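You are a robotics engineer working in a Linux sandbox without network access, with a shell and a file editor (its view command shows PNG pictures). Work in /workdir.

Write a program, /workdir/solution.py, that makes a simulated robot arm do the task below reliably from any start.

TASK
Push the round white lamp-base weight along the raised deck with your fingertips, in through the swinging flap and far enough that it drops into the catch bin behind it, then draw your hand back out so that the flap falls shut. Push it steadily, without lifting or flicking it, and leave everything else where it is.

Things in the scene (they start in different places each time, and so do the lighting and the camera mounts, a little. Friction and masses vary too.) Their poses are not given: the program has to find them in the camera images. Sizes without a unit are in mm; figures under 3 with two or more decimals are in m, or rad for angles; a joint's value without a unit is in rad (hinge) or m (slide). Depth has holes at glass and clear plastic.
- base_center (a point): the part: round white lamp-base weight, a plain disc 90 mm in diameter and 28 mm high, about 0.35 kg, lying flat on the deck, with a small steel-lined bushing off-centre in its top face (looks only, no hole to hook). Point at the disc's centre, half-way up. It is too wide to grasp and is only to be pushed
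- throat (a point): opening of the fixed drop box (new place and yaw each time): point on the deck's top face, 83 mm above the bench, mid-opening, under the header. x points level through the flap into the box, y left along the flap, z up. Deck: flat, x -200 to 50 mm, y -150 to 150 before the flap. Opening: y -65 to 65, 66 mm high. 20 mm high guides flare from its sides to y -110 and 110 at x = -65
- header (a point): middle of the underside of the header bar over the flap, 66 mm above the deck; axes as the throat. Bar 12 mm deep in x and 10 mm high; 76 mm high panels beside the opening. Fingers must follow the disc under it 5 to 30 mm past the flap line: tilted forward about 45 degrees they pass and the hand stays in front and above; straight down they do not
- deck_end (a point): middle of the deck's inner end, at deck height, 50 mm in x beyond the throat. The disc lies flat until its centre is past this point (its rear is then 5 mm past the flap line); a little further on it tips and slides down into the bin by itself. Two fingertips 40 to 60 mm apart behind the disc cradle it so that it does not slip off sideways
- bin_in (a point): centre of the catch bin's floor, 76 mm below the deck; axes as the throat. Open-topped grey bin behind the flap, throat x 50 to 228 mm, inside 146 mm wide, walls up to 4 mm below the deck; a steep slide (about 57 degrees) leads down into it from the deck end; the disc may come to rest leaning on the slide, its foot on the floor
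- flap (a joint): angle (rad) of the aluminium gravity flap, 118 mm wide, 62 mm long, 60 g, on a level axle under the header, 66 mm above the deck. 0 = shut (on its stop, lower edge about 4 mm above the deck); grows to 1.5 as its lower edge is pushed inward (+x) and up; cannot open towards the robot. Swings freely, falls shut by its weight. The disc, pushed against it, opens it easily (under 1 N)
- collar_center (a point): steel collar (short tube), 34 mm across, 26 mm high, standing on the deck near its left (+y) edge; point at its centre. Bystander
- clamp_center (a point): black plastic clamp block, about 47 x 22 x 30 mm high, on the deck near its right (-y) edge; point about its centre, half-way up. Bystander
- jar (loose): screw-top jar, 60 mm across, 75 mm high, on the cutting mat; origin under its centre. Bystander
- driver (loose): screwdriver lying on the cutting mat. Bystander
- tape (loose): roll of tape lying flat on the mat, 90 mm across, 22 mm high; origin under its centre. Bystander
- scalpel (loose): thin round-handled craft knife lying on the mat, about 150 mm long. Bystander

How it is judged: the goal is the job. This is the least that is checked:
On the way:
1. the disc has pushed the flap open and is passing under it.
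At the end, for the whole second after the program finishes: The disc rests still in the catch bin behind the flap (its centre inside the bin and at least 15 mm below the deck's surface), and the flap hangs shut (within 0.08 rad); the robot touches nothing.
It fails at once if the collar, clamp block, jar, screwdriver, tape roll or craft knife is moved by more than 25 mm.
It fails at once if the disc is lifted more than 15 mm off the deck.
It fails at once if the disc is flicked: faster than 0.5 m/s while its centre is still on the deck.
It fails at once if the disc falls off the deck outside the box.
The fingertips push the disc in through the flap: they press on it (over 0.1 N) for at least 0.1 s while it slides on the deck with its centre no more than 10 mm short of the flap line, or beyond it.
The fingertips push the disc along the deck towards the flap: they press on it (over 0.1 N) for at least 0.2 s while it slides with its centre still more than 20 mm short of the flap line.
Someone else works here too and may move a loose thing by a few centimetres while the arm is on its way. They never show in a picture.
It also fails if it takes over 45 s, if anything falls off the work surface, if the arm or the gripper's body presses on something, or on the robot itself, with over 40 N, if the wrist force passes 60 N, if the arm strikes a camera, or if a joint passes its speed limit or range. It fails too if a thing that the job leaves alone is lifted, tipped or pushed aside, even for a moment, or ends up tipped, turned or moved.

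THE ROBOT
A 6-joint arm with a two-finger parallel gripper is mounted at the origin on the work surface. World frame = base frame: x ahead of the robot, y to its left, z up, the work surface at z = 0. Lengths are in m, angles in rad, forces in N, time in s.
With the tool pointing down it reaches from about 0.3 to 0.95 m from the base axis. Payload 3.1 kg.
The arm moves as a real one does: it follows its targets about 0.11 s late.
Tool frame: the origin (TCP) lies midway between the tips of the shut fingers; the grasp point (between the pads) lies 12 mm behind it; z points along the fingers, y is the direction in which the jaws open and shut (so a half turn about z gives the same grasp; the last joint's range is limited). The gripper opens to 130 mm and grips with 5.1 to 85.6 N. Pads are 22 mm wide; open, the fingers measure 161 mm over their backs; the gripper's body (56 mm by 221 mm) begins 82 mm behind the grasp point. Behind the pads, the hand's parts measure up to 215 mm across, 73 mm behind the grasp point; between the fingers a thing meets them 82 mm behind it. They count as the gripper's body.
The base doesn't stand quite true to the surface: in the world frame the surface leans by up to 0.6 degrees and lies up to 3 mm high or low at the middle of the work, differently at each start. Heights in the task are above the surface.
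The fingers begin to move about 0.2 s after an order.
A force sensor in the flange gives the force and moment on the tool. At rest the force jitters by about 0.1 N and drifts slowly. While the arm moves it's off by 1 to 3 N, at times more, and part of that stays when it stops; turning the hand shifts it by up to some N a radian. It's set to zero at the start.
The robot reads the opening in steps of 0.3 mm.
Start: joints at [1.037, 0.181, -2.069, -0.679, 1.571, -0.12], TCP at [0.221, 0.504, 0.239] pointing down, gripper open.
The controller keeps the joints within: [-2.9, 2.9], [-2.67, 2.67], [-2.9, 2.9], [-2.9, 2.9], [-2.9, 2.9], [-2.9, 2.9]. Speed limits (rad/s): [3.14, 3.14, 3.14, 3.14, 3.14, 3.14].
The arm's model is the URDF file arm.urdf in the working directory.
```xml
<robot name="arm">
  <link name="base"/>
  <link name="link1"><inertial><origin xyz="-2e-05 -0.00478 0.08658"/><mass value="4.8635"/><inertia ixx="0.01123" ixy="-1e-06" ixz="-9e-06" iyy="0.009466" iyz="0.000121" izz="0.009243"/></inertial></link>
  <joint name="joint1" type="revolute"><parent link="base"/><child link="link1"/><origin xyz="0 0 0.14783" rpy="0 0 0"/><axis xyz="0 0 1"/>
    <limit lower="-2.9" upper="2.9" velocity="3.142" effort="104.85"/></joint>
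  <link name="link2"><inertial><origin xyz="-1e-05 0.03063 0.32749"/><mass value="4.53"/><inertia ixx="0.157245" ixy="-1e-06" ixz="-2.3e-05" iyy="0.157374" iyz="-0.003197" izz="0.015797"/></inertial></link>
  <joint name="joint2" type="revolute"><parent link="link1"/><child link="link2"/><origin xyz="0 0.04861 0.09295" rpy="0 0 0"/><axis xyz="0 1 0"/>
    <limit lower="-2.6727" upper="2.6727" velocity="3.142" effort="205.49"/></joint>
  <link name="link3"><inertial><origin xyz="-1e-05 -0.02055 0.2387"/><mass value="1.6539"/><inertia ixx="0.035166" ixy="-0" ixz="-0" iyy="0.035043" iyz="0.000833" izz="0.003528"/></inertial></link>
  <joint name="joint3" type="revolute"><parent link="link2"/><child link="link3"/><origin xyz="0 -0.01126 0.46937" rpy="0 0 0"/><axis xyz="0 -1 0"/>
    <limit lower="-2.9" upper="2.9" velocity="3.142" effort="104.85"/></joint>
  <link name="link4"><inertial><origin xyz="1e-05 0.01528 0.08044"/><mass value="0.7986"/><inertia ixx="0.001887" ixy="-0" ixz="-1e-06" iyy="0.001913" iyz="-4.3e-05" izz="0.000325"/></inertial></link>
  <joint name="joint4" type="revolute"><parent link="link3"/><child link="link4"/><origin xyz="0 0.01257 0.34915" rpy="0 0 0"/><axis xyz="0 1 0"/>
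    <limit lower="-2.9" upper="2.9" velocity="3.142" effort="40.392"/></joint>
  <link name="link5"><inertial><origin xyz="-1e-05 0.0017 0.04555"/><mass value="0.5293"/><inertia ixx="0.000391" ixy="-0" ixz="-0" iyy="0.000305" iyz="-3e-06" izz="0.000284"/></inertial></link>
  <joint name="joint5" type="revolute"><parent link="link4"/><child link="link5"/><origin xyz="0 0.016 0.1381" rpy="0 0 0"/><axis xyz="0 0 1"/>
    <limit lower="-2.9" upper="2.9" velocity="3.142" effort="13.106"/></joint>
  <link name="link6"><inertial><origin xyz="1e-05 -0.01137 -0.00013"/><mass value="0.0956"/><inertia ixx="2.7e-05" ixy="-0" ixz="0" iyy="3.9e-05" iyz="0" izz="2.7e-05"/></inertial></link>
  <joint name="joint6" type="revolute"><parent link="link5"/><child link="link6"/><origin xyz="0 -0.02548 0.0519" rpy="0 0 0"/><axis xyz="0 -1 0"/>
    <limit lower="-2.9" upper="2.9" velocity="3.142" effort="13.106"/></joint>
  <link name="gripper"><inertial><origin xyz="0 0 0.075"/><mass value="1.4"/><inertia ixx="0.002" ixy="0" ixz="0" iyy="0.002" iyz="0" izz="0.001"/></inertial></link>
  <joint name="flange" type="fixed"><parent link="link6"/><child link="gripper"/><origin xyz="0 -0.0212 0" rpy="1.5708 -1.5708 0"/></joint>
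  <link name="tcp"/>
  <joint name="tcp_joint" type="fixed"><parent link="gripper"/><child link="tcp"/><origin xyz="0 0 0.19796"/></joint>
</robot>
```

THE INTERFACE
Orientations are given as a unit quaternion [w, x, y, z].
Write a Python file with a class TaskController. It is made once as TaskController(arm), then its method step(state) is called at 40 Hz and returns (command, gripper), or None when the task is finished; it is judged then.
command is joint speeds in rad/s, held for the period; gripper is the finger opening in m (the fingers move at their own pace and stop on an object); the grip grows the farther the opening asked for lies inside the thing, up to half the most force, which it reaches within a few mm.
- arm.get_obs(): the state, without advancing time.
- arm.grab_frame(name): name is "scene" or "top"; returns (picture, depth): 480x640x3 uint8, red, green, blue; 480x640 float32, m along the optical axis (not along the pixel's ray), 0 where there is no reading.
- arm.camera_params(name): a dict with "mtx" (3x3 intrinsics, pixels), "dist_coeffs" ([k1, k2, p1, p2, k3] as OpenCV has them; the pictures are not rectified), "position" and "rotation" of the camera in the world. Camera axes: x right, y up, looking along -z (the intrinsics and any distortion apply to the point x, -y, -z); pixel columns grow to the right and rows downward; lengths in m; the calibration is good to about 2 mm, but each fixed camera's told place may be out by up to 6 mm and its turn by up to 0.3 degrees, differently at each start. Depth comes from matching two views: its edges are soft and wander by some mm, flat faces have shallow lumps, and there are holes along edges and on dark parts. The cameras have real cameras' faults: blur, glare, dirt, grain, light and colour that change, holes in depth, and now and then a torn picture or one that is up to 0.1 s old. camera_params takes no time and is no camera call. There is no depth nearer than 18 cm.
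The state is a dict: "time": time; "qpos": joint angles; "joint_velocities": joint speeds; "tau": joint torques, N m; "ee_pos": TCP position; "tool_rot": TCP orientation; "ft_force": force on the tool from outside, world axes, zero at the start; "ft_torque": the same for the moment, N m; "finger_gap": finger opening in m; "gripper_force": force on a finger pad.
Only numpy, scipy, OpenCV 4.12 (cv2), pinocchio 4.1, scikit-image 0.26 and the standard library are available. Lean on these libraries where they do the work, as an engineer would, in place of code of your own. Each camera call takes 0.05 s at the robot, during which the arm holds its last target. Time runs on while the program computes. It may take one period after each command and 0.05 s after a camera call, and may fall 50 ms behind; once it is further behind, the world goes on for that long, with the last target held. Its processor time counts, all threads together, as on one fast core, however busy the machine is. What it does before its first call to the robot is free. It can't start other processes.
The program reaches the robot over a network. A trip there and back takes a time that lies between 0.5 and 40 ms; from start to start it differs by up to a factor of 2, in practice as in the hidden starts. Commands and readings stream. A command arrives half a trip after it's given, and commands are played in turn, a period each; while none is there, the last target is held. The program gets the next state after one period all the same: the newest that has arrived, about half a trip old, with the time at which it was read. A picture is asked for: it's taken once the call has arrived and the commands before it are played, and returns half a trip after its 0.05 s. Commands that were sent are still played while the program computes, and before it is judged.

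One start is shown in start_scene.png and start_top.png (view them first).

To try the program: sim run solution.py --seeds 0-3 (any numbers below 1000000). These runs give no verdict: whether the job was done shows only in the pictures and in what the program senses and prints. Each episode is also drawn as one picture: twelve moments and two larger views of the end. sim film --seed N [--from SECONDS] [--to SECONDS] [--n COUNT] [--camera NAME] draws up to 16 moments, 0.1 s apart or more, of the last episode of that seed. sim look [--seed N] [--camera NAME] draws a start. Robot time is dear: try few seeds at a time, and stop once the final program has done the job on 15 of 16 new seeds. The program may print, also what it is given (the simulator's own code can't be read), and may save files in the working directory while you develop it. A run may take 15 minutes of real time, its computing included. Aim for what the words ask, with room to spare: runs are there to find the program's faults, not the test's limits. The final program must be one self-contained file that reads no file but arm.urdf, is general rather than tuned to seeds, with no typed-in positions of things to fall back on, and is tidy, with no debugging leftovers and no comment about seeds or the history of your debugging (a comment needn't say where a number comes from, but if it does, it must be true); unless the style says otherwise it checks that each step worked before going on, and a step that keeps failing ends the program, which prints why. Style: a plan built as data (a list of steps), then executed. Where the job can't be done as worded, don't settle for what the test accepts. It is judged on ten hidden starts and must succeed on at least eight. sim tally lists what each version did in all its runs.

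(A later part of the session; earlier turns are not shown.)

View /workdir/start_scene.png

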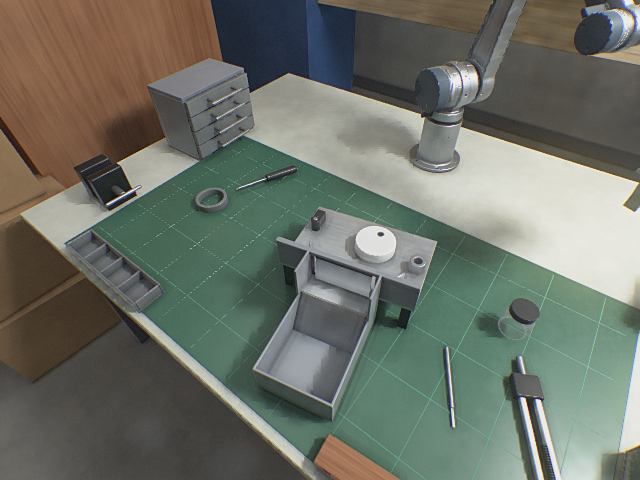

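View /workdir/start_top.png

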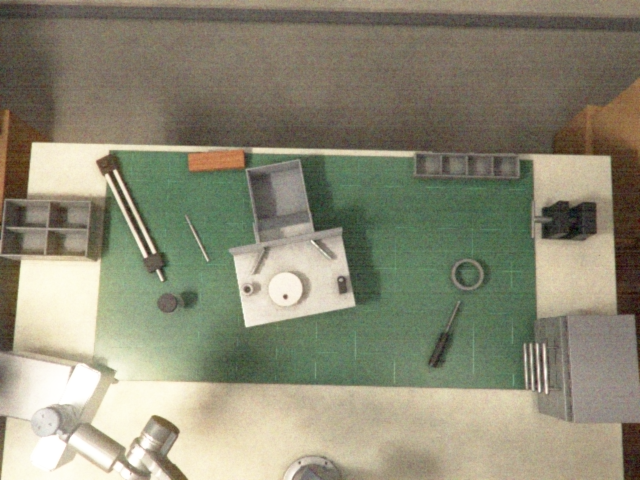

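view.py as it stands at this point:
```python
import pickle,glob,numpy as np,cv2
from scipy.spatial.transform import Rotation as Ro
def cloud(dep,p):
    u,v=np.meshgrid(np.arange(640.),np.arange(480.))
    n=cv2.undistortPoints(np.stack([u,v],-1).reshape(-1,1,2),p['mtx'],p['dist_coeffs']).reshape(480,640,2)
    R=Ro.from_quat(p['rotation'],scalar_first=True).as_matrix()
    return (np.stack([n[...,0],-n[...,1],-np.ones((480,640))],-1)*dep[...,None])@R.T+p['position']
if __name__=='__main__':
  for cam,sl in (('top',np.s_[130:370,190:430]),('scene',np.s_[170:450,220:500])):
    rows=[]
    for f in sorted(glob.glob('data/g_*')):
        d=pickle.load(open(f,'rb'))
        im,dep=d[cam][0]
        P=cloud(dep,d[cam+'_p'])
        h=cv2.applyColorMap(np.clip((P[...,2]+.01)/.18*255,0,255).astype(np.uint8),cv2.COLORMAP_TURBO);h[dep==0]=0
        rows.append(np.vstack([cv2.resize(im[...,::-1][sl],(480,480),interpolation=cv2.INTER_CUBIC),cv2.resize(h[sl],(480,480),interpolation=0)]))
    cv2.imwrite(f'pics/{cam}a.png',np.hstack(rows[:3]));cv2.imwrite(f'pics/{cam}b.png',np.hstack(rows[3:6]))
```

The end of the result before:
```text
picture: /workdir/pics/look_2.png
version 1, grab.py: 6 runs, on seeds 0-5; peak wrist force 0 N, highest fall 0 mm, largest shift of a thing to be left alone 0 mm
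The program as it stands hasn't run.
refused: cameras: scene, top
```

```bash
cd /workdir; cat > p2.py <<'E'
import pickle,glob,numpy as np,cv2
from view import cloud
d=pickle.load(open(sorted(glob.glob('data/g_*'))[0],'rb'))
o=[]
for cam in ('top','scene'):
    im,dep=d[cam][0];P=cloud(dep,d[cam+'_p'])
    h=cv2.applyColorMap(np.clip((P[...,2]+.01)/.6*255,0,255).astype(np.uint8),cv2.COLORMAP_TURBO);h[dep==0]=0
    o.append(np.vstack([im[...,::-1],h]))
    if cam=='top':
        for u,v in ((30,385),(60,370),(90,380),(50,230),(580,370),(310,470)): print(u,v,P[v,u])
cv2.imwrite('pics/full.png',np.hstack(o))
import pinocchio as pin
from scipy.optimize import least_squares
from scipy.spatial.transform import Rotation as Ro
np.set_printoptions(precision=3,suppress=True,linewidth=150)
m=pin.buildModelFromUrdf('arm.urdf');D=m.createData();f=m.getFrameId('tcp')
def fk(q): pin.framesForwardKinematics(m,D,q);return D.oMf[f].copy()
print(fk(d['obs']['qpos']),d['obs']['ee_pos'],Ro.from_quat(d['obs']['tool_rot'],scalar_first=True).as_matrix())
for yaw in (-.6,0,.6):
 for s in (0,np.pi):
  for p in ((.45,0,.1),(.66,0,.1)):
    R=Ro.from_euler('ZYZ',[yaw,np.pi-np.radians(48),s]).as_matrix()
    r=least_squares(lambda q:pin.log6(fk(q).actInv(pin.SE3(R,np.array(p)))).vector,[0,.3,-2.1,1.4,-1.57,1.5 if s else -1.5]);fk(r.x)
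    print(yaw,s,p,r.x,r.cost<1e-9,D.oMi[4].translation)
E
python p2.py
```

View /workdir/pics/full.png

```text
30 385 [0.24750597 0.76544304 0.11860046]
60 370 [0.28754207 0.69345457 0.11063965]
90 380 [0.28472307 0.48740664 0.433841  ]
50 230 [0.67446935 0.78785601 0.03524094]
580 370 [ 0.3227745  -0.62993788  0.21197869]
310 470 [0.04177098 0.03007214 0.06554905]
  R =
   0.403464    0.914996 0.000546774
   0.914991    -0.40346 -0.00346388
-0.00294883  0.00189784   -0.999994
  p = 0.222006 0.502404 0.237967
 [0.222 0.502 0.238] [[ 0.403  0.915  0.001]
 [ 0.915 -0.403 -0.003]
 [-0.003  0.002 -1.   ]]
-0.6 0 (0.45, 0, 0.1) [ 0.12   0.509 -1.924  1.584 -1.059  0.531] True [0.447 0.104 0.385]
-0.6 0 (0.66, 0, 0.1) [ 0.072  0.845 -1.214  1.937 -1.09   0.489] True [0.654 0.097 0.388]
-0.6 3.141592653589793 (0.45, 0, 0.1) [ 0.12   0.509 -1.924  1.584 -1.059  3.673] True [0.447 0.104 0.385]
-0.6 3.141592653589793 (0.66, 0, 0.1) [ 0.072  0.845 -1.214  1.937 -1.09   3.63 ] True [0.654 0.097 0.388]
0 0 (0.45, 0, 0.1) [-0.248  0.378 -2.096  1.416 -1.754 -0.168] True [ 0.39  -0.047  0.403]
0 0 (0.66, 0, 0.1) [-0.138  0.717 -1.429  1.733 -1.673 -0.093] True [ 0.603 -0.033  0.404]
0 3.141592653589793 (0.45, 0, 0.1) [-0.248  0.378 -2.096  1.416 -1.754  2.974] True [ 0.39  -0.047  0.403]
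0 3.141592653589793 (0.66, 0, 0.1) [-0.138  0.717 -1.429  1.733 -1.673  3.049] True [ 0.603 -0.033  0.404]
0.6 0 (0.45, 0, 0.1) [-0.539  0.62  -1.877  1.78  -2.312 -0.968] True [ 0.44  -0.205  0.344]
0.6 0 (0.66, 0, 0.1) [-0.326  0.895 -1.168  2.06  -2.207 -0.727] True [ 0.655 -0.168  0.369]
0.6 3.141592653589793 (0.45, 0, 0.1) [-0.539  0.62  -1.877  1.78  -2.312  2.174] True [ 0.44  -0.205  0.344]
0.6 3.141592653589793 (0.66, 0, 0.1) [-0.326  0.895 -1.168  2.06  -2.207  2.415] True [ 0.655 -0.168  0.369]
```

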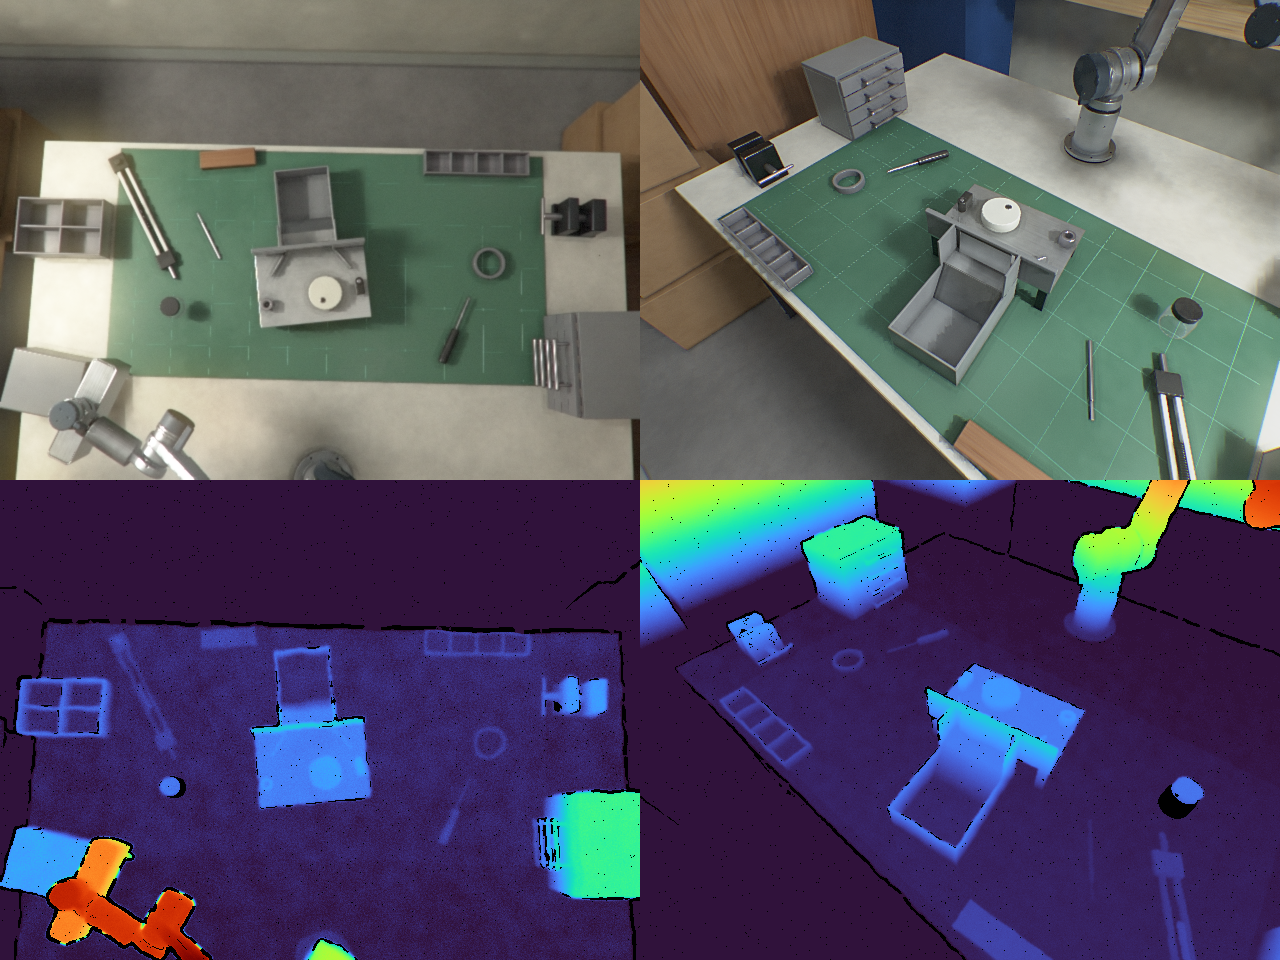

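```bash
cd /workdir; cat > perc.py <<'E'
from dataclasses import dataclass

import cv2
import numpy as np
import pinocchio as pin
from scipy import ndimage
from scipy.interpolate import CubicHermiteSpline
from scipy.optimize import least_squares
from scipy.spatial.transform import Rotation

cv2.setNumThreads(1)

# The drop box and the disc, in the throat frame (m).
DECK_HEIGHT = 0.083
DECK_END = 0.050
AXLE_HEIGHT = 0.066
WALL_HEIGHT = 0.076
DISC_RADIUS = 0.045
DISC_HEIGHT = 0.028
BOX_BLOCKS = np.array([                                  # lower and upper corners
    [[-0.200, -0.150, -0.006], [0.000, 0.150, 0.000]],   # deck before the flap
    [[0.000, -0.070, -0.006], [0.050, 0.070, 0.000]],    # deck behind the flap
    [[-0.006, -0.150, 0.066], [0.006, 0.150, 0.076]],    # header
    [[-0.006, 0.065, 0.000], [0.006, 0.150, 0.076]],     # panels
    [[-0.006, -0.150, 0.000], [0.006, -0.065, 0.076]],
    [[-0.001, -0.059, 0.004], [0.001, 0.059, 0.066]],    # shut flap
    [[0.050, 0.073, -0.080], [0.232, 0.077, -0.004]],    # bin walls
    [[0.050, -0.077, -0.080], [0.232, -0.073, -0.004]],
    [[0.228, -0.077, -0.080], [0.232, 0.077, -0.004]],
])


class StepFailed(Exception):
    """A step did not do its job; the message says why."""


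def require(condition, why):
    if not condition:
        raise StepFailed(why)


# ---------------------------------------------------------------- perception

def to_local(frame, points):
    return (points - frame.translation) @ frame.rotation


def planar(x, y, yaw, z=0.0):
    return pin.SE3(pin.rpy.rpyToMatrix(0.0, 0.0, yaw), np.array([x, y, z]))


def inside(points, lower, upper):
    return points[np.all((points > lower) & (points < upper), axis=1)]


def thin(points, count):
    return points[::max(1, len(points) // count)]


def block_distance(points, blocks):
    """Signed distance from each point to the nearest of some axis-aligned blocks."""
    excess = np.abs(points[:, None] - blocks.mean(axis=1)) - np.ptp(blocks, axis=1) / 2
    distance = np.linalg.norm(np.maximum(excess, 0), axis=2) + np.minimum(excess.max(axis=2), 0)
    return distance.min(axis=1)


class Camera:
    """A fixed depth camera that delivers point clouds in its own idea of the world frame."""

    def __init__(self, arm, name):
        self.arm, self.name = arm, name
        params = arm.camera_params(name)
        pixels = np.mgrid[:480, :640][::-1].reshape(2, -1).T.astype(np.float32)
        xy = cv2.undistortPoints(pixels[:, None], params["mtx"], params["dist_coeffs"])[:, 0]
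        turn = Rotation.from_quat(params["rotation"], scalar_first=True)
        self.rays = turn.apply(np.c_[xy[:, 0], -xy[:, 1], -np.ones(len(xy))])
        self.position = np.asarray(params["position"])

    def cloud(self):
        """Median of three depth frames, which outvotes a torn or stale one."""
        a, b, c = (self.arm.grab_frame(self.name)[1].ravel() for _ in range(3))
        depth = np.maximum(np.minimum(a, b), np.minimum(np.maximum(a, b), c))
        seen = depth > 0
        return self.position + self.rays[seen] * depth[seen, None]


def find_bench(points):
    """A frame lying in the plane of the work surface."""
    low = thin(inside(points, (0.2, -0.6, -0.03), (0.95, 0.6, 0.03)), 4000)
    require(len(low) > 500, "the work surface is not in view")
    terms = np.c_[low[:, :2], np.ones(len(low))]
    a, b, c = least_squares(lambda p: terms @ p - low[:, 2], np.zeros(3),
                            loss="soft_l1", f_scale=0.002).x
    return pin.SE3(pin.exp3(np.array([b, -a, 0.0])), np.array([0.0, 0.0, c]))


def guess_box(points):
    """Rough throat frame: the deck is the patch at deck height whose outline fits, beside the wall."""
    cell = 0.005
    near = inside(points, (0.1, -0.9, DECK_HEIGHT - 0.02), (1.1, 0.9, DECK_HEIGHT + 0.09))
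    index = ((near[:, :2] - near[:, :2].min(axis=0, initial=0.0)) / cell).astype(int)
    grid = np.zeros(index.max(axis=0, initial=0) + 1, bool)
    grid[tuple(index.T)] = True
    labels, count = ndimage.label(ndimage.binary_opening(grid, iterations=2))
    label_of = labels[tuple(index.T)]
    patches = [near[(label_of == k) & (near[:, 2] < DECK_HEIGHT + 0.01)] for k in range(1, count + 1)]
    deck = max(patches, key=len, default=near[:0])
    require(len(deck) > 1000, "no deck in view")
    middle, height = deck[:, :2].mean(axis=0), np.median(deck[:, 2])
    wall = near[(np.linalg.norm(near[:, :2] - middle, axis=1) < 0.22)
                & (near[:, 2] > height + 0.8 * WALL_HEIGHT)]
    require(len(wall) > 100, "no header beside the deck")
    ux, uy, x, y = cv2.fitLine(wall[:, :2].astype(np.float32), cv2.DIST_HUBER, 0.005, 1e-4, 1e-4).ravel()
    forward = np.array([uy, -ux]) * np.sign(np.array([uy, -ux]) @ ((x, y) - middle))
    return planar(x, y, np.arctan2(forward[1], forward[0]), height)


def fit_box(points, guess):
    """Refine a throat frame, in place and yaw, by fitting the box's blocks to a cloud."""
    frame = guess
    for reach in (0.02, 0.008):
        local = inside(to_local(frame, points), (-0.23, -0.18, -0.06), (0.26, 0.18, 0.1))
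        local = thin(local, 5000)
        local = local[block_distance(local, BOX_BLOCKS) < reach]
        require(len(local) > 1000, "the drop box is not where it was expected")
        fit = least_squares(lambda p: block_distance(to_local(planar(*p), local), BOX_BLOCKS),
                            np.zeros(4), loss="soft_l1", f_scale=0.002, x_scale=(1, 1, 6, 1),
                            ftol=1e-4, max_nfev=20)
        frame = frame * planar(*fit.x)
    require(np.mean(np.abs(fit.fun) < 0.005) > 0.7, "the drop box does not fit its model")
    return frame


def find_disc(local):
    """Centre (x, y) of the disc on the deck, from a cloud in the throat frame."""
    cell, lower, upper = 0.002, np.array([-0.25, -0.16]), np.array([-0.01, 0.16])
    top = inside(local, (*lower, DISC_HEIGHT - 0.007), (*upper, DISC_HEIGHT + 0.009))
    grid = np.zeros(np.ceil((upper - lower) / cell).astype(int) + 1, np.uint8)
    grid[tuple(np.round((top[:, :2] - lower) / cell).astype(int).T)] = 1
    grid = cv2.morphologyEx(grid, cv2.MORPH_CLOSE, np.ones((3, 3), np.uint8))
    template = np.hypot(*np.mgrid[-25:26, -25:26]) * cell < DISC_RADIUS
    cover = cv2.filter2D(grid.astype(np.float32), -1, template / template.sum(),
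                         borderType=cv2.BORDER_CONSTANT)
    require(cover.max() > 0.7, "the disc is not on the deck")
    best, _ = ndimage.label(cover > cover.max() - 0.02)
    return lower + cell * np.argwhere(best == best.flat[cover.argmax()]).mean(axis=0)
E
cat > t1.py <<'E'
from perc import *
import pickle,glob,time,itertools
np.set_printoptions(precision=4,suppress=True,linewidth=150)
class A:
    def __init__(s,d): s.d=d; s.i=itertools.count()
    def camera_params(s,n): return s.d[n+'_p']
    def grab_frame(s,n): return s.d[n][next(s.i)%3]
ims=[]
for f in sorted(glob.glob('data/g_*')):
    a=A(pickle.load(open(f,'rb')));col=[]
    for n in ('top','scene'):
        t=time.time();P=Camera(a,n).cloud();b=find_bench(P)
        g=b*guess_box(to_local(b,P)) if n=='top' else F
        F=fit_box(P,g);L=to_local(F,P);D=find_disc(L)
        print(n,F.translation,np.degrees(pin.rpy.matrixToRpy(F.rotation)),'guess',(F.inverse()*g).translation,'disc',D,round(time.time()-t,2))
        im=np.zeros((500,360,3),np.uint8);Q=inside(L,(-.24,-.179,-.07),(.259,.179,.1));Q=Q[np.argsort(Q[:,2])]
        c=cv2.applyColorMap(((Q[:,2]+.07)/.17*255).astype(np.uint8)[:,None],cv2.COLORMAP_TURBO)[:,0]
        px=lambda p:(int(180-p[1]*1000),int(260-p[0]*1000))
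        for p,k in zip(Q,c): cv2.circle(im,px(p),1,k.tolist(),-1)
        for B in BOX_BLOCKS: cv2.rectangle(im,px(B[0]),px(B[1]),(255,255,255))
        cv2.circle(im,px(D),45,(255,255,255));col.append(im)
    ims.append(np.vstack(col))
cv2.imwrite('pics/fit.png',np.hstack(ims))
E
python t1.py
```

View /workdir/pics/fit.png

```text
top [0.6298 0.0484 0.089 ] [-0.1307 -0.6676  7.1192] guess [-0.0016  0.0059 -0.0031] disc [-0.1244 -0.0331] 0.33
scene [0.6341 0.0533 0.0873] [-0.1577 -0.6617  9.4477] guess [-0.0051 -0.0041  0.0018] disc [-0.1268 -0.024 ] 0.4
top [ 0.6294 -0.0407  0.0888] [  0.509   -0.3667 -13.6104] guess [-0.0013 -0.005  -0.0033] disc [-0.1179  0.0178] 0.35
scene [ 0.6248 -0.0407  0.0823] [  0.5112  -0.3635 -13.9651] guess [0.0046 0.0012 0.0065] disc [-0.1212  0.023 ] 0.32
top [0.6286 0.1018 0.0849] [ 0.344   0.2518 16.0279] guess [-0.0015  0.0082 -0.003 ] disc [-0.1308 -0.0034] 0.32
scene [0.6327 0.09   0.0861] [ 0.3423  0.2541 15.6437] guess [-0.0008  0.0126 -0.0014] disc [-0.1239 -0.0034] 0.24
top [ 0.6421 -0.0462  0.0877] [  0.4358  -0.0287 -16.1527] guess [-0.0017  0.0016 -0.0029] disc [-0.1091  0.0336] 0.4
scene [ 0.6404 -0.0458  0.0974] [  0.436   -0.025  -16.6467] guess [ 0.0017  0.     -0.0097] disc [-0.1145  0.032 ] 0.24
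top [0.6501 0.0135 0.0814] [ -0.1902   0.1642 -14.8609] guess [-0.0022  0.0204 -0.0036] disc [-0.1183 -0.0246] 0.38
scene [0.6541 0.0039 0.0884] [ -0.1883   0.1664 -14.2073] guess [-0.0062  0.0083 -0.007 ] disc [-0.123 -0.013] 0.27
top [0.6455 0.0599 0.0782] [ 0.5242 -0.1258 -7.3062] guess [-0.002   0.0055 -0.0028] disc [-0.1419 -0.0065] 0.35
scene [0.6523 0.0596 0.0858] [ 0.5243 -0.1254 -7.3531] guess [-0.0068 -0.0007 -0.0076] disc [-0.1437 -0.0098] 0.35
```

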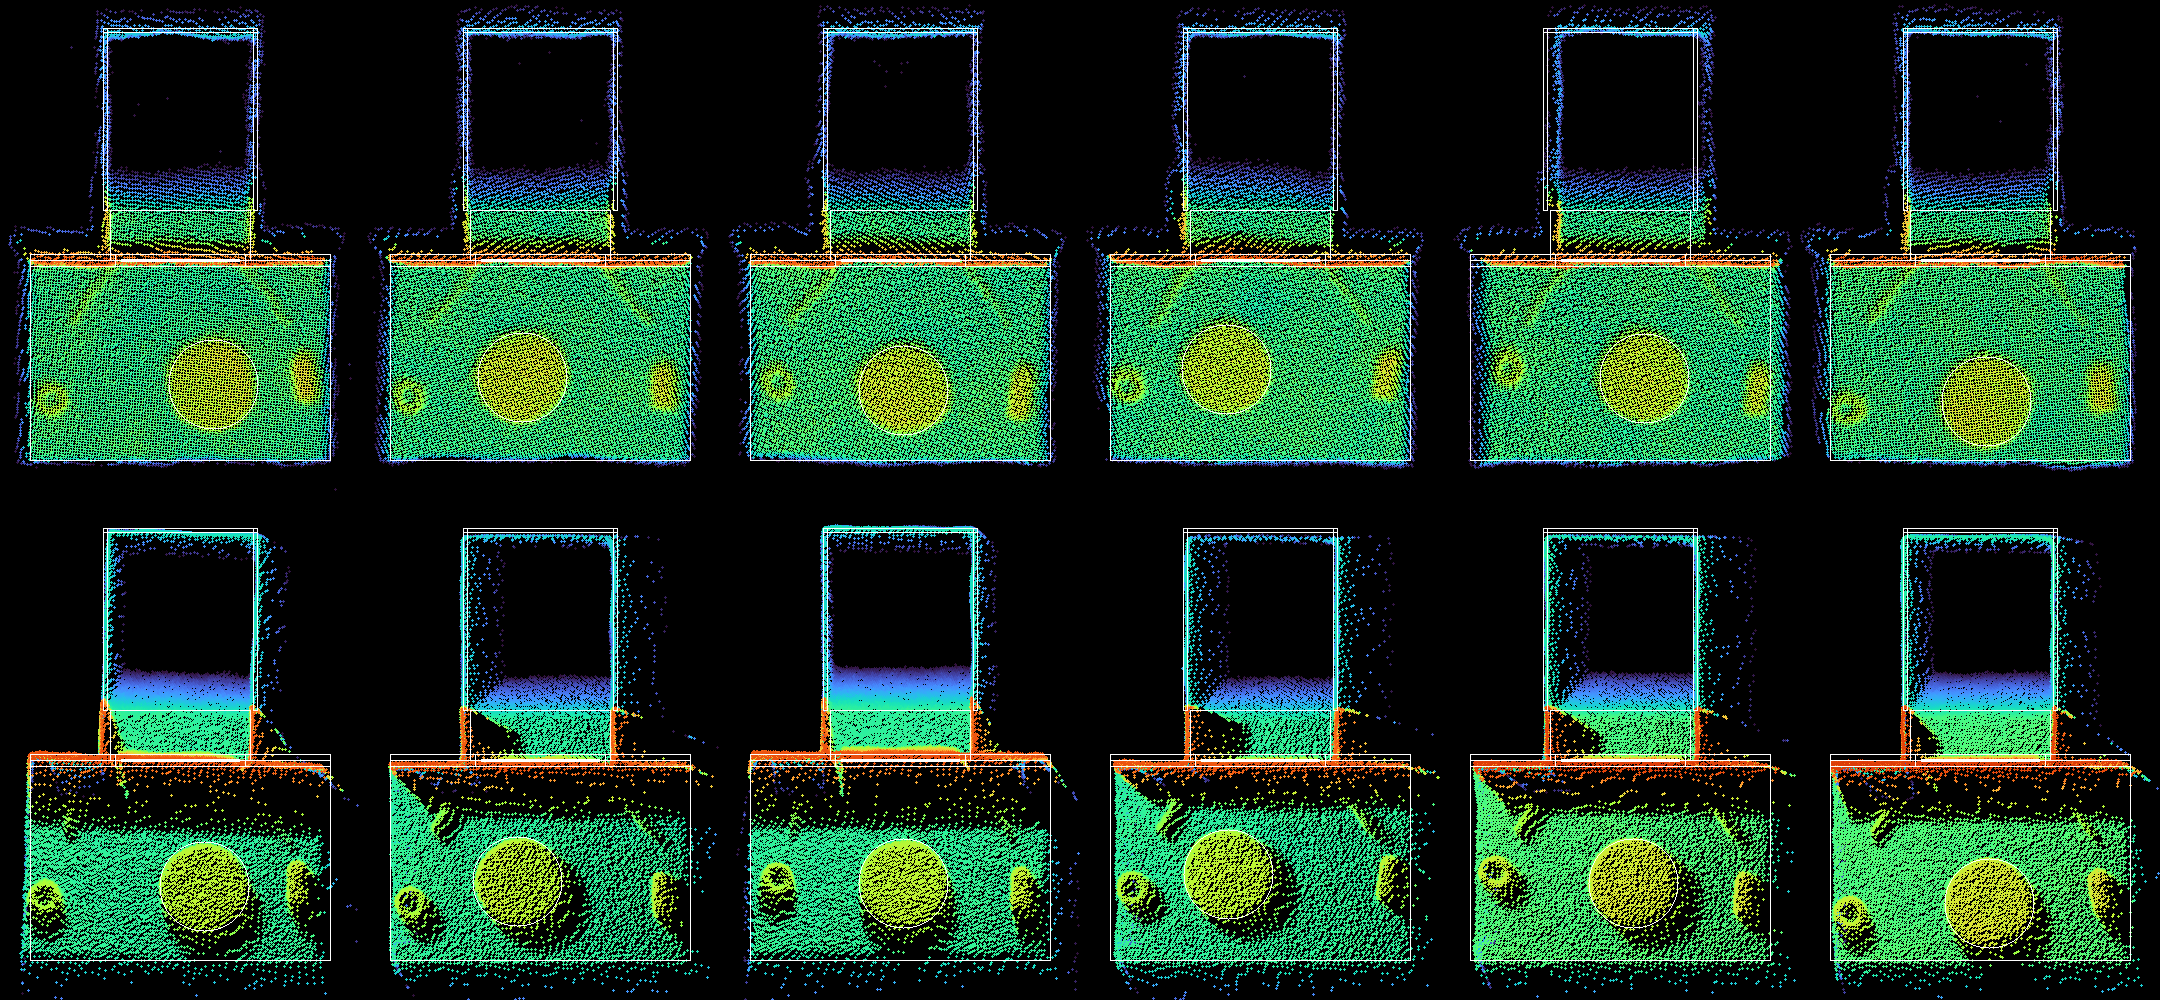

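```bash
cd /workdir; python - <<'E'
s=open('perc.py').read()
s=s.replace('''    [[0.050, 0.073, -0.080]''','''    [[0.006, 0.070, 0.000], [0.052, 0.076, 0.066]],      # cheeks behind the flap
    [[0.006, -0.076, 0.000], [0.052, -0.070, 0.066]],
    [[0.050, 0.073, -0.080]''')
a=s.index('def block_distance');b=s.index('class Camera')
s=s[:a]+'''def faces_towards(blocks, eye):
    """The faces of axis-aligned blocks that look towards a point, as blocks of no thickness."""
    faces = []
    for block in blocks:
        for axis in range(3):
            level = np.clip(eye[axis], *block[:, axis])
            if level != eye[axis]:
                faces.append(block.copy())
                faces[-1][:, axis] = level
    return np.array(faces)


def face_offsets(points, faces):
    """For each point, the vector to it from the nearest spot on any of the faces."""
    offsets = points[:, None] - np.clip(points[:, None], faces[:, 0], faces[:, 1])
    return offsets[np.arange(len(points)), np.einsum("pfk,pfk->pf", offsets, offsets).argmin(axis=1)]


'''+s[b:]
a=s.index('def fit_box');b=s.index('def find_disc')
s=s[:a]+'''def fit_box(points, eye, guess):
    """Refine a throat frame, in place and yaw, by fitting the box's visible faces to a cloud."""
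    faces = faces_towards(BOX_BLOCKS, to_local(guess, eye))
    near = thin(inside(to_local(guess, points), (-0.23, -0.18, -0.06), (0.26, 0.18, 0.1)), 3000)
    require(len(near) > 1000, "the drop box is out of view")
    frame = pin.SE3.Identity()
    for scale in np.geomspace(0.015, 0.002, 15):
        local = to_local(frame, near)
        offsets = face_offsets(local, faces)
        distance = np.linalg.norm(offsets, axis=1) + 1e-9
        normals = offsets / distance[:, None]
        slopes = np.c_[normals[:, :2], np.cross(local, normals)[:, 2], normals[:, 2]]
        weight = 1 / (1 + (distance / scale) ** 2)
        frame = frame * planar(*np.linalg.lstsq(slopes * weight[:, None], distance * weight)[0])
    require(np.mean(distance < 0.005) > 0.6, "the drop box does not fit its model")
    print(np.mean(distance < 0.005))
    return guess * frame


'''+s[b:]
open('perc.py','w').write(s)
s=open('t1.py').read()
s=s.replace("P=Camera(a,n).cloud()","C=Camera(a,n);P=C.cloud()").replace("fit_box(P,g)","fit_box(P,C.position,g)").replace("if n=='top' else F","")
open('t1.py','w').write(s)
E
python t1.py
```

View /workdir/pics/fit.png

```text
0.6469945355191257
top [0.6305 0.0489 0.0856] [-0.1335 -0.6671  7.358 ] guess [-0.0023  0.0055  0.0002] disc [-0.1256 -0.0324] 0.13
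0.6315277327278624
scene [0.6291 0.0535 0.0813] [-0.0417 -0.7632  7.9801] guess [0.0059 0.0147 0.0001] disc [-0.123 -0.029] 0.12
0.6584158415841584
top [ 0.6296 -0.0401  0.0853] [  0.5103  -0.3648 -13.8187] guess [-0.0012 -0.0056  0.0002] disc [-0.118  0.017] 0.12
0.6691578039666571
scene [ 0.6156 -0.0393  0.0756] [  0.7239  -0.0536 -13.6418] guess [0.0063 0.0196 0.0002] disc [-0.1137  0.0217] 0.11
0.6515824541921155
top [0.629  0.1021 0.0819] [ 0.3442  0.2514 16.0854] guess [-0.002   0.0081  0.    ] disc [-0.1304 -0.0033] 0.12
0.6158225951453401
scene [0.6328 0.0888 0.0802] [ 0.2117  0.2251 16.057 ] guess [0.0062 0.0098 0.0003] disc [-0.1242 -0.0018] 0.11
0.6602666666666667
top [ 0.6425 -0.0459  0.0847] [  0.4358  -0.0286 -16.1747] guess [-0.0021  0.0012  0.0001] disc [-0.1097  0.0326] 0.11
0.6791414419372592
scene [ 0.6307 -0.0477  0.0907] [  0.4391   0.3189 -16.3347] guess [0.006  0.0196 0.0002] disc [-0.1058  0.0373] 0.12
0.6747159090909091
top [0.6476 0.0029 0.0776] [ -0.1911   0.1631 -15.1904] guess [-0.0026  0.0313  0.0002] disc [-0.1177 -0.0137] 0.11
0.6789231779382797
scene [0.645  0.0016 0.088 ] [ -0.1512   0.3655 -13.9687] guess [0.0057 0.0187 0.0001] disc [-0.1142 -0.0083] 0.11
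0.6673071644249245
top [0.6457 0.061  0.0752] [ 0.5246 -0.1242 -7.4803] guess [-0.0021  0.0043  0.0002] disc [-0.1418 -0.0073] 0.11
0.6652892561983471
scene [0.644  0.0587 0.0855] [ 0.3722  0.0979 -6.6014] guess [0.0058 0.0173 0.0001] disc [-0.136 -0.006] 0.11
```

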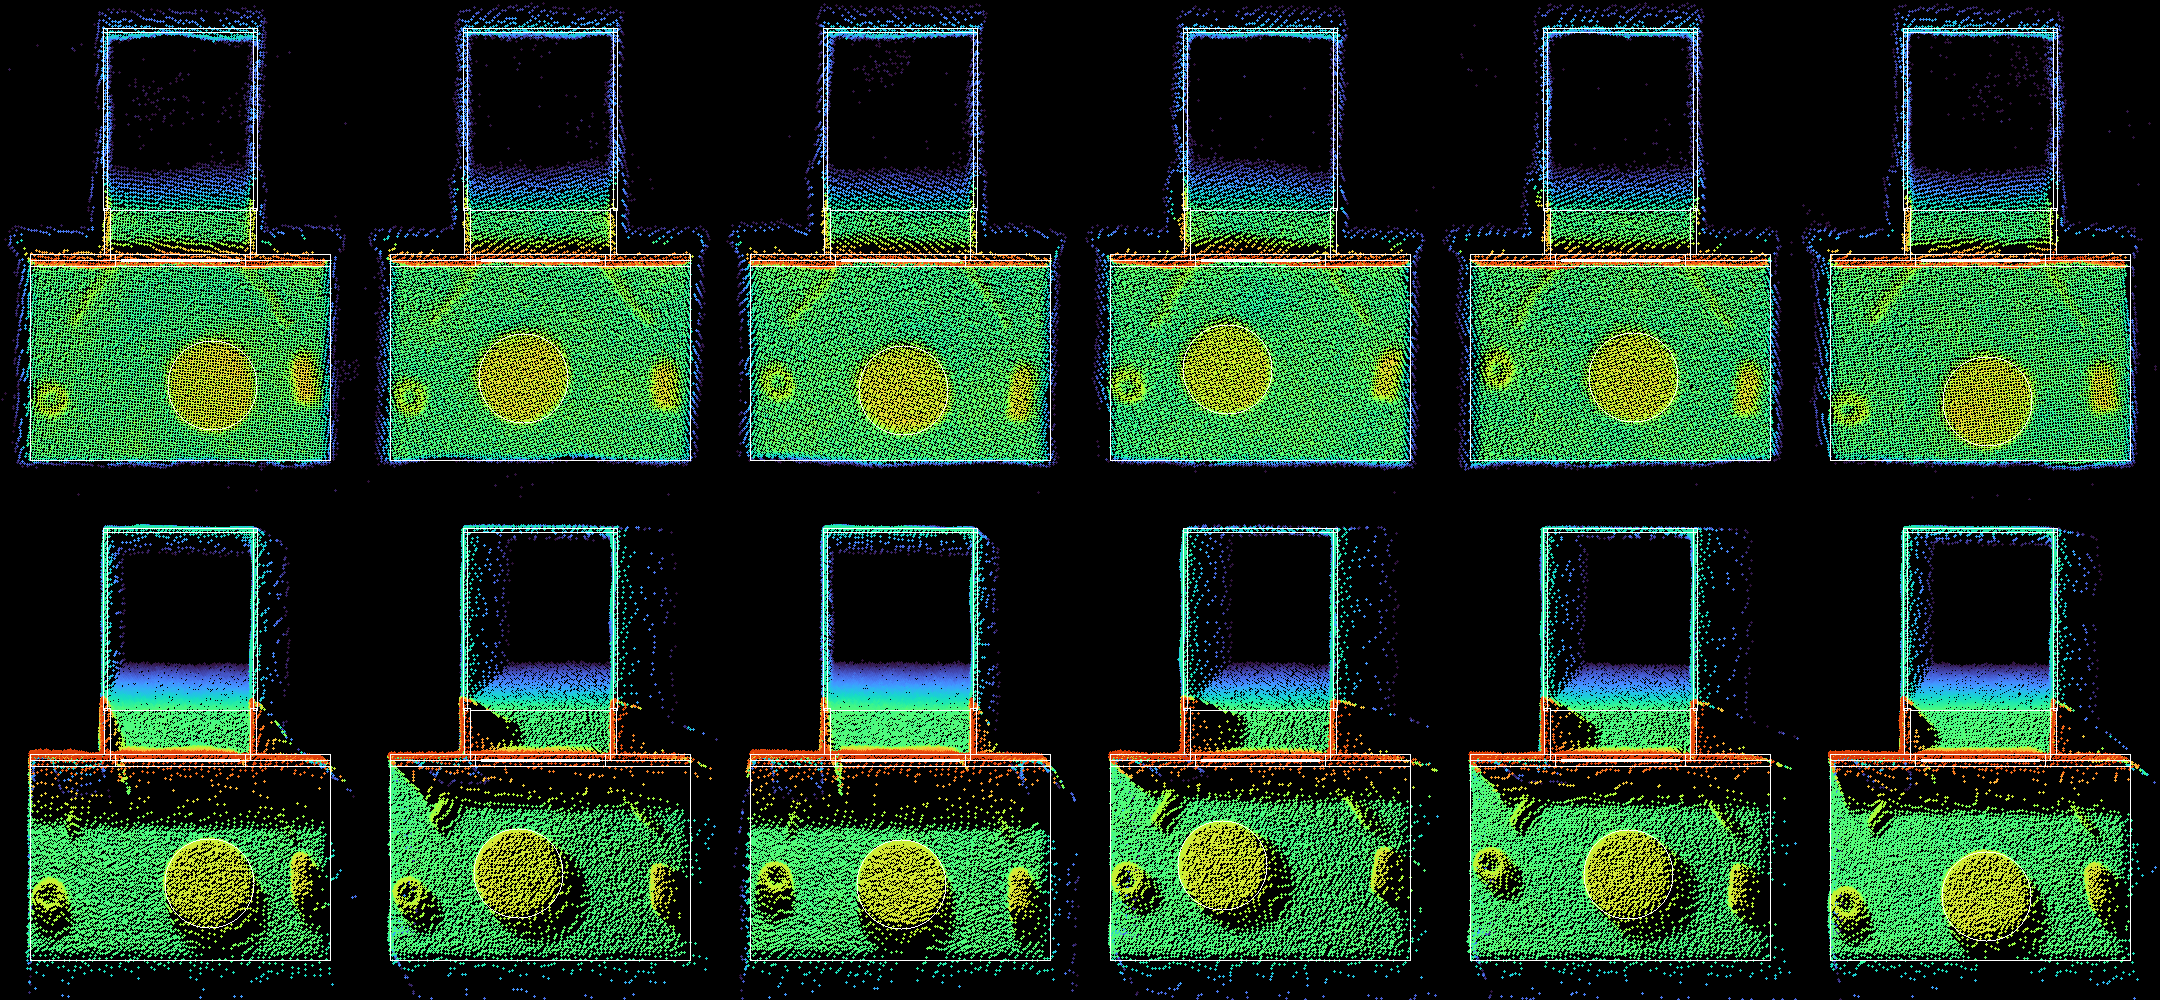

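```bash
cd /workdir; sed -i '/print(np.mean/d' perc.py; cat > t2.py <<'E'
exec(open('t1.py').read().split('ims=[]')[0])
Ls={'top':[],'scene':[]}
for f in sorted(glob.glob('data/g_*')):
    a=A(pickle.load(open(f,'rb')))
    for n in Ls:
        C=Camera(a,n);P=C.cloud();b=find_bench(P)
        Ls[n].append(to_local(fit_box(P,C.position,b*guess_box(to_local(b,P))),P))
rows=[]
for n in Ls:
  L=np.vstack(Ls[n])
  im=np.full((560,1500,3),255,np.uint8)
  px=lambda x,z:(int((x+.24)*3000),int(280-z*3000))
  for x in np.arange(-.2,.25,.01): cv2.line(im,px(x,-.1),px(x,.1),(200,200,200) if round(x*100)%5 else (90,90,90))
  for z in np.arange(-.08,.09,.01): cv2.line(im,px(-.3,z),px(.3,z),(220,220,220) if round(z*100) else (0,0,0))
  for (lo,hi),c in (((0,.04),(0,0,255)),((.09,.14),(255,0,0))):
    for p in L[(abs(L[:,1])>lo)&(abs(L[:,1])<hi)&(abs(L[:,0])<.25)]: cv2.circle(im,px(p[0],p[2]),0,c)
  rows.append(im)
cv2.imwrite('pics/prof.png',np.vstack(rows))
E
python t2.py
```

View /workdir/pics/prof.png

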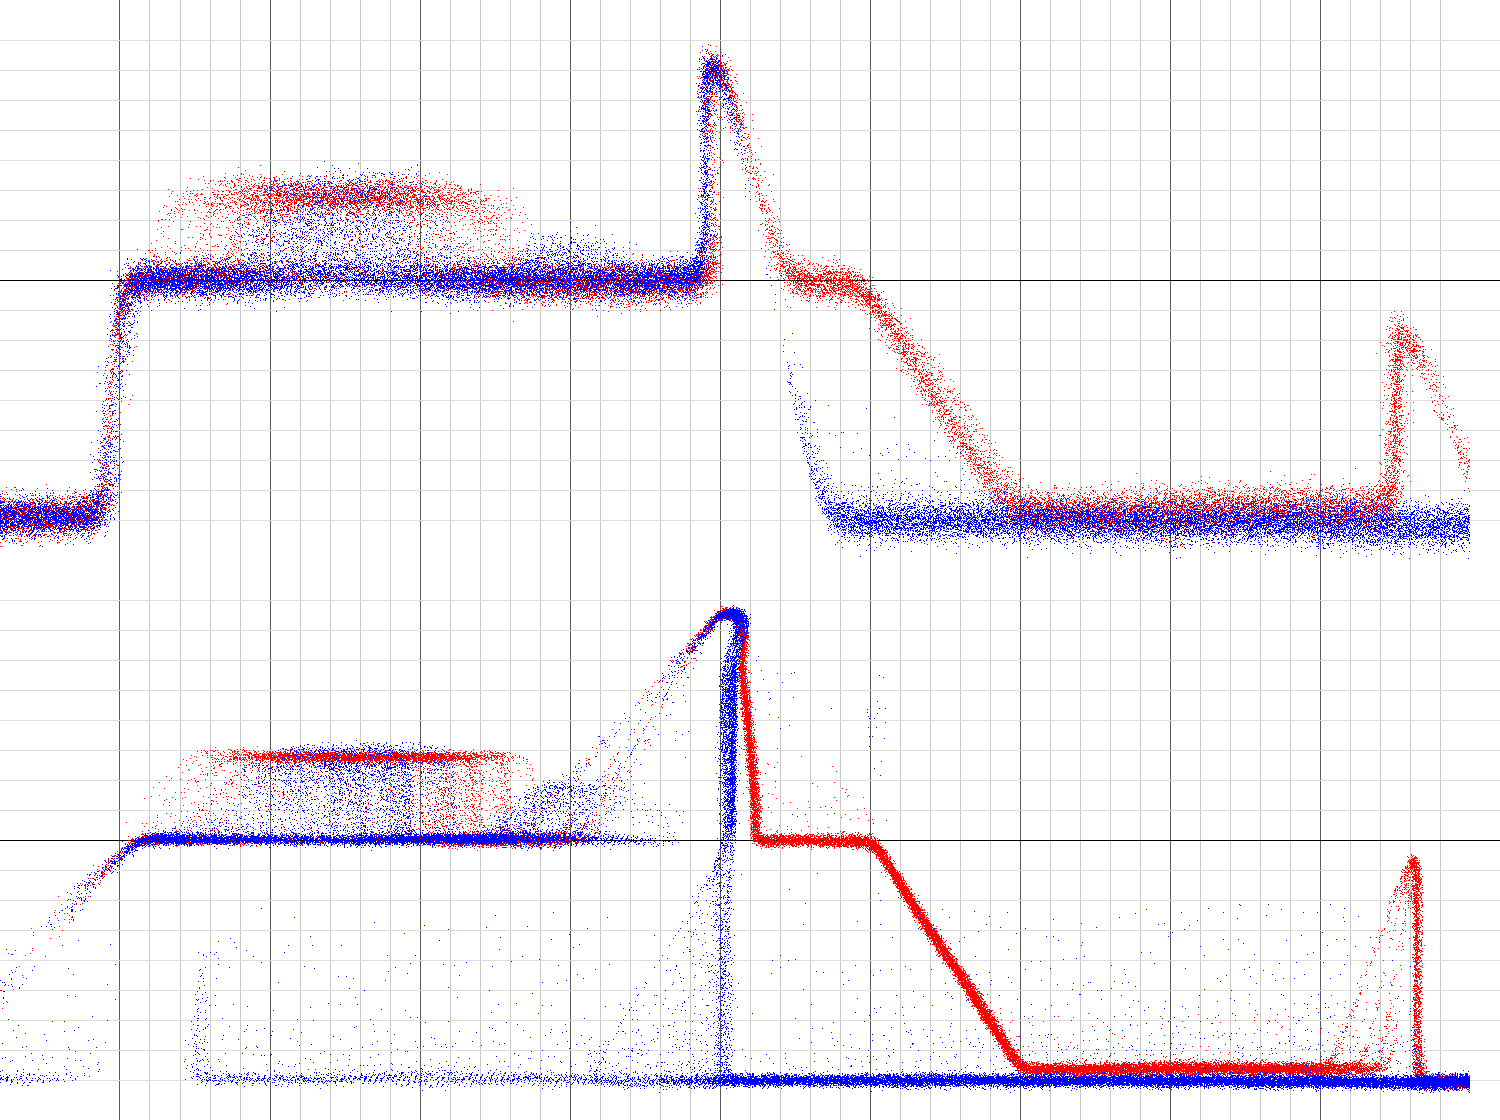

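```bash
cd /workdir; python - <<'E'
s=open('perc.py').read()
s=s.replace("[[-0.006, 0.065, 0.000], [0.006, 0.150, 0.076]]","[[-0.003, 0.065, 0.000], [0.003, 0.150, 0.076]]").replace("[[-0.006, -0.150, 0.000], [0.006, -0.065, 0.076]]","[[-0.003, -0.150, 0.000], [0.003, -0.065, 0.076]]")
s=s.replace("    [[-0.001, -0.059, 0.004], [0.001, 0.059, 0.066]],    # shut flap\n","").replace("> 0.6, \"the drop","> 0.45, \"the drop")
open('perc.py','w').write(s)
E
python t1.py
cat > mot.py <<'E'


# -------------------------------------------------------------------- motion
PERIOD = 1 / 40
JOINT_LIMITS = np.array([2.9, 2.67, 2.9, 2.9, 2.9, 2.9])
TILT = np.radians(48)
CRADLE_GAP = 0.052

def ease(duration):
    t = np.linspace(0, 1, int(np.ceil(duration / PERIOD)) + 1)[1:]
    return t ** 3 * (10 - 15 * t + 6 * t ** 2)

def hand_pose(x, y, z, yaw=0.0):
    return pin.SE3(Rotation.from_euler("ZY", [yaw, np.pi - TILT]).as_matrix(), np.array([x, y, z]))

class Kinematics:
    def __init__(self):
        self.model = pin.buildModelFromUrdf("arm.urdf")
        self.data = self.model.createData()
        self.tcp = self.model.getFrameId("tcp")

    def pose(self, q):
        pin.framesForwardKinematics(self.model, self.data, q)
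        return self.data.oMf[self.tcp].copy()

    def solve(self, pose, q):
        for _ in range(60):
            error = pin.log6(self.pose(q).actInv(pose)).vector
            if np.linalg.norm(error) < 1e-6:
                require(np.all(np.abs(q) < JOINT_LIMITS - 0.05), "a pose lies beyond the joint limits")
                return q
            jacobian = pin.computeFrameJacobian(self.model, self.data, q, self.tcp)
            change = np.linalg.lstsq(jacobian, error)[0]
            q = q + change / max(1.0, np.abs(change).max() / 0.3)
        raise StepFailed("a pose is out of reach")
E
cat perc.py mot.py > t3.py; cat >> t3.py <<'E'
np.set_printoptions(precision=3,suppress=True,linewidth=150)
K=Kinematics();q0=np.array([1.037, 0.181, -2.069, -0.679, 1.571, -0.12])
T=K.pose(q0);T.translation[2]+=.12;q1=K.solve(T,q0)
for yaw in(-.5,0,.5):
  q2=K.solve(planar(.63,.1*yaw/.5,yaw,.083)*hand_pose(-.19,0,.12),np.array([0,.4,-2,1.4,-1.57,0]))
  for qa in (q0,q1):
    print(qa,q2)
    for s in np.linspace(0,1,9):
        q=qa+s*(q2-qa);T=K.pose(q)
        c=[T.act(np.array([a,b,z]))[2] for a in(-.028,.028) for b,z in((-.11,-.085),(.11,-.085),(.08,0),(-.08,0))]
        print('  ',T.translation,'low',round(min(c),3),K.data.oMi[4].translation,K.data.oMi[6].translation)
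E
python t3.py
```

```text
top [0.6285 0.0491 0.0856] [-0.1307 -0.6676  7.1193] guess [-0.0004  0.005   0.0002] disc [-0.1237 -0.0334] 0.13
scene [0.6292 0.0553 0.0813] [-0.0334 -0.7636  7.3617] guess [0.0054 0.0131 0.0002] disc [-0.1237 -0.0318] 0.12
top [ 0.6282 -0.0398  0.0854] [  0.51    -0.3652 -13.7768] guess [ 0.0002 -0.0055  0.0001] disc [-0.1164  0.0173] 0.12
scene [ 0.6167 -0.0389  0.0756] [  0.7241  -0.0507 -13.8758] guess [0.0052 0.019  0.0002] disc [-0.1153  0.0202] 0.12
top [0.6274 0.102  0.0819] [ 0.3429  0.2532 15.7917] guess [-0.0004  0.0077  0.0001] disc [-0.1291 -0.0048] 0.11
scene [0.6328 0.0903 0.0802] [ 0.2095  0.2271 15.5047] guess [0.0057 0.0084 0.0003] disc [-0.1253 -0.0042] 0.12
top [ 0.6411 -0.045   0.0847] [  0.436   -0.0257 -16.554 ] guess [-0.0005  0.0007  0.0001] disc [-0.1082  0.0318] 0.12
scene [ 0.6316 -0.0474  0.0907] [  0.4379   0.3205 -16.5459] guess [0.0052 0.019  0.0002] disc [-0.1071  0.0353] 0.13
top [0.647  0.0039 0.0776] [ -0.1921   0.162  -15.525 ] guess [-0.002   0.0305  0.0002] disc [-0.1165 -0.0145] 0.12
scene [0.6453 0.002  0.088 ] [ -0.1522   0.3651 -14.1174] guess [0.0054 0.0183 0.0001] disc [-0.115 -0.009] 0.12
top [0.6454 0.0613 0.0752] [ 0.5247 -0.1238 -7.528 ] guess [-0.0018  0.0041  0.0002] disc [-0.1412 -0.0075] 0.12
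scene [0.6446 0.06   0.0855] [ 0.3714  0.1011 -7.0924] guess [0.0052 0.016  0.0001] disc [-0.136 -0.008] 0.12
[ 1.037  0.181 -2.069 -0.679  1.571 -0.12 ] [ 0.04   0.325 -1.814  1.813 -1.178  0.382]
   [0.221 0.504 0.238] low 0.238 [0.138 0.332 0.483] [0.221 0.504 0.458]
   [0.308 0.371 0.209] low 0.176 [0.185 0.321 0.485] [0.286 0.464 0.407]
   [0.367 0.242 0.224] low 0.166 [0.232 0.304 0.487] [0.335 0.407 0.365]
   [0.413 0.14  0.263] low 0.195 [0.276 0.279 0.489] [0.366 0.342 0.333]
   [0.456 0.07  0.297] low 0.226 [0.319 0.249 0.491] [0.38  0.275 0.313]
   [0.495 0.025 0.307] low 0.249 [0.357 0.211 0.493] [0.379 0.211 0.304]
   [ 0.517 -0.002  0.285] low 0.251 [0.391 0.169 0.495] [0.365 0.154 0.307]
   [ 0.508 -0.015  0.242] low 0.213 [0.419 0.12  0.496] [0.344 0.107 0.321]
   [ 0.463 -0.009  0.203] low 0.182 [0.442 0.068 0.498] [0.32  0.069 0.35 ]
[ 1.037  0.05  -1.83  -0.309  1.571 -0.12 ] [ 0.04   0.325 -1.814  1.813 -1.178  0.382]
   [0.221 0.504 0.358] low 0.358 [0.138 0.332 0.603] [0.221 0.504 0.578]
   [0.308 0.372 0.315] low 0.282 [0.186 0.322 0.591] [0.287 0.465 0.513]
   [0.368 0.243 0.316] low 0.258 [0.233 0.305 0.579] [0.336 0.409 0.456]
   [0.415 0.141 0.34 ] low 0.272 [0.278 0.281 0.567] [0.368 0.343 0.41 ]
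   [0.458 0.071 0.359] low 0.288 [0.321 0.25  0.554] [0.382 0.276 0.375]
   [0.497 0.026 0.354] low 0.296 [0.359 0.212 0.54 ] [0.381 0.212 0.351]
   [ 0.519 -0.002  0.316] low 0.283 [0.393 0.169 0.526] [0.367 0.155 0.338]
   [ 0.509 -0.015  0.258] low 0.229 [0.421 0.121 0.512] [0.345 0.107 0.337]
   [ 0.463 -0.009  0.203] low 0.182 [0.442 0.068 0.498] [0.32  0.069 0.35 ]
[ 1.037  0.181 -2.069 -0.679  1.571 -0.12 ] [-0.258  0.193 -1.973  1.726 -1.762 -0.175]
   [0.221 0.504 0.238] low 0.238 [0.138 0.332 0.483] [0.221 0.504 0.458]
   [0.331 0.345 0.217] low 0.18 [0.192 0.308 0.486] [0.3   0.446 0.409]
   [0.401 0.195 0.247] low 0.186 [0.241 0.275 0.489] [0.356 0.37  0.37 ]
   [0.452 0.083 0.296] low 0.233 [0.285 0.234 0.491] [0.388 0.288 0.341]
   [0.498 0.012 0.329] low 0.271 [0.321 0.186 0.494] [0.397 0.207 0.321]
   [ 0.533 -0.028  0.323] low 0.285 [0.35  0.132 0.497] [0.386 0.134 0.31 ]
   [ 0.539 -0.045  0.28 ] low 0.232 [0.369 0.074 0.5  ] [0.357 0.074 0.309]
   [ 0.504 -0.037  0.227] low 0.183 [0.379 0.014 0.503] [0.319 0.03  0.322]
   [ 0.44  -0.     0.203] low 0.182 [ 0.379 -0.049  0.506] [ 0.277 -0.     0.35 ]
[ 1.037  0.05  -1.83  -0.309  1.571 -0.12 ] [-0.258  0.193 -1.973  1.726 -1.762 -0.175]
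   [0.221 0.504 0.358] low 0.358 [0.138 0.332 0.603] [0.221 0.504 0.578]
   [0.332 0.346 0.322] low 0.285 [0.193 0.309 0.591] [0.301 0.447 0.514]
   [0.403 0.196 0.337] low 0.276 [0.243 0.276 0.579] [0.358 0.372 0.46 ]
   [0.454 0.084 0.371] low 0.308 [0.287 0.235 0.566] [0.391 0.289 0.416]
   [0.501 0.013 0.389] low 0.33 [0.324 0.187 0.554] [0.4   0.208 0.381]
   [ 0.535 -0.027  0.368] low 0.329 [0.353 0.133 0.542] [0.388 0.135 0.355]
   [ 0.541 -0.045  0.309] low 0.262 [0.372 0.074 0.53 ] [0.36  0.074 0.339]
   [ 0.506 -0.038  0.242] low 0.198 [0.381 0.013 0.518] [0.32  0.03  0.336]
   [ 0.44  -0.     0.203] low 0.182 [ 0.379 -0.049  0.506] [ 0.277 -0.     0.35 ]
[ 1.037  0.181 -2.069 -0.679  1.571 -0.12 ] [-0.464  0.403 -1.793  1.952 -2.227 -0.767]
   [0.221 0.504 0.238] low 0.238 [0.138 0.332 0.483] [0.221 0.504 0.458]
   [0.353 0.331 0.216] low 0.176 [0.207 0.311 0.482] [0.318 0.444 0.401]
   [0.437 0.172 0.253] low 0.196 [0.273 0.276 0.481] [0.388 0.36  0.355]
   [0.505 0.061 0.303] low 0.258 [0.332 0.226 0.48 ] [0.429 0.266 0.322]
   [ 0.566 -0.006  0.318] low 0.264 [0.382 0.164 0.478] [0.442 0.174 0.298]
   [ 0.602 -0.045  0.28 ] low 0.2 [0.419 0.092 0.476] [0.43  0.091 0.286]
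   [ 0.589 -0.057  0.213] low 0.144 [0.443 0.011 0.474] [0.399 0.023 0.288]
   [ 0.53  -0.036  0.172] low 0.121 [ 0.45  -0.076  0.471] [ 0.359 -0.028  0.308]
   [0.463 0.009 0.203] low 0.182 [ 0.44  -0.164  0.468] [ 0.32  -0.069  0.35 ]
[ 1.037  0.05  -1.83  -0.309  1.571 -0.12 ] [-0.464  0.403 -1.793  1.952 -2.227 -0.767]
   [0.221 0.504 0.358] low 0.358 [0.138 0.332 0.603] [0.221 0.504 0.578]
   [0.354 0.333 0.322] low 0.282 [0.208 0.313 0.589] [0.319 0.445 0.507]
   [0.44  0.174 0.345] low 0.288 [0.275 0.278 0.573] [0.391 0.362 0.447]
   [0.509 0.063 0.381] low 0.335 [0.336 0.228 0.557] [0.433 0.268 0.399]
   [ 0.57  -0.005  0.38 ] low 0.326 [0.386 0.166 0.541] [0.447 0.175 0.361]
   [ 0.606 -0.044  0.327] low 0.248 [0.424 0.092 0.524] [0.435 0.092 0.333]
   [ 0.593 -0.057  0.245] low 0.176 [0.446 0.01  0.506] [0.403 0.023 0.319]
   [ 0.532 -0.036  0.188] low 0.137 [ 0.452 -0.076  0.487] [ 0.361 -0.029  0.324]
   [0.463 0.009 0.203] low 0.182 [ 0.44  -0.164  0.468] [ 0.32  -0.069  0.35 ]
```

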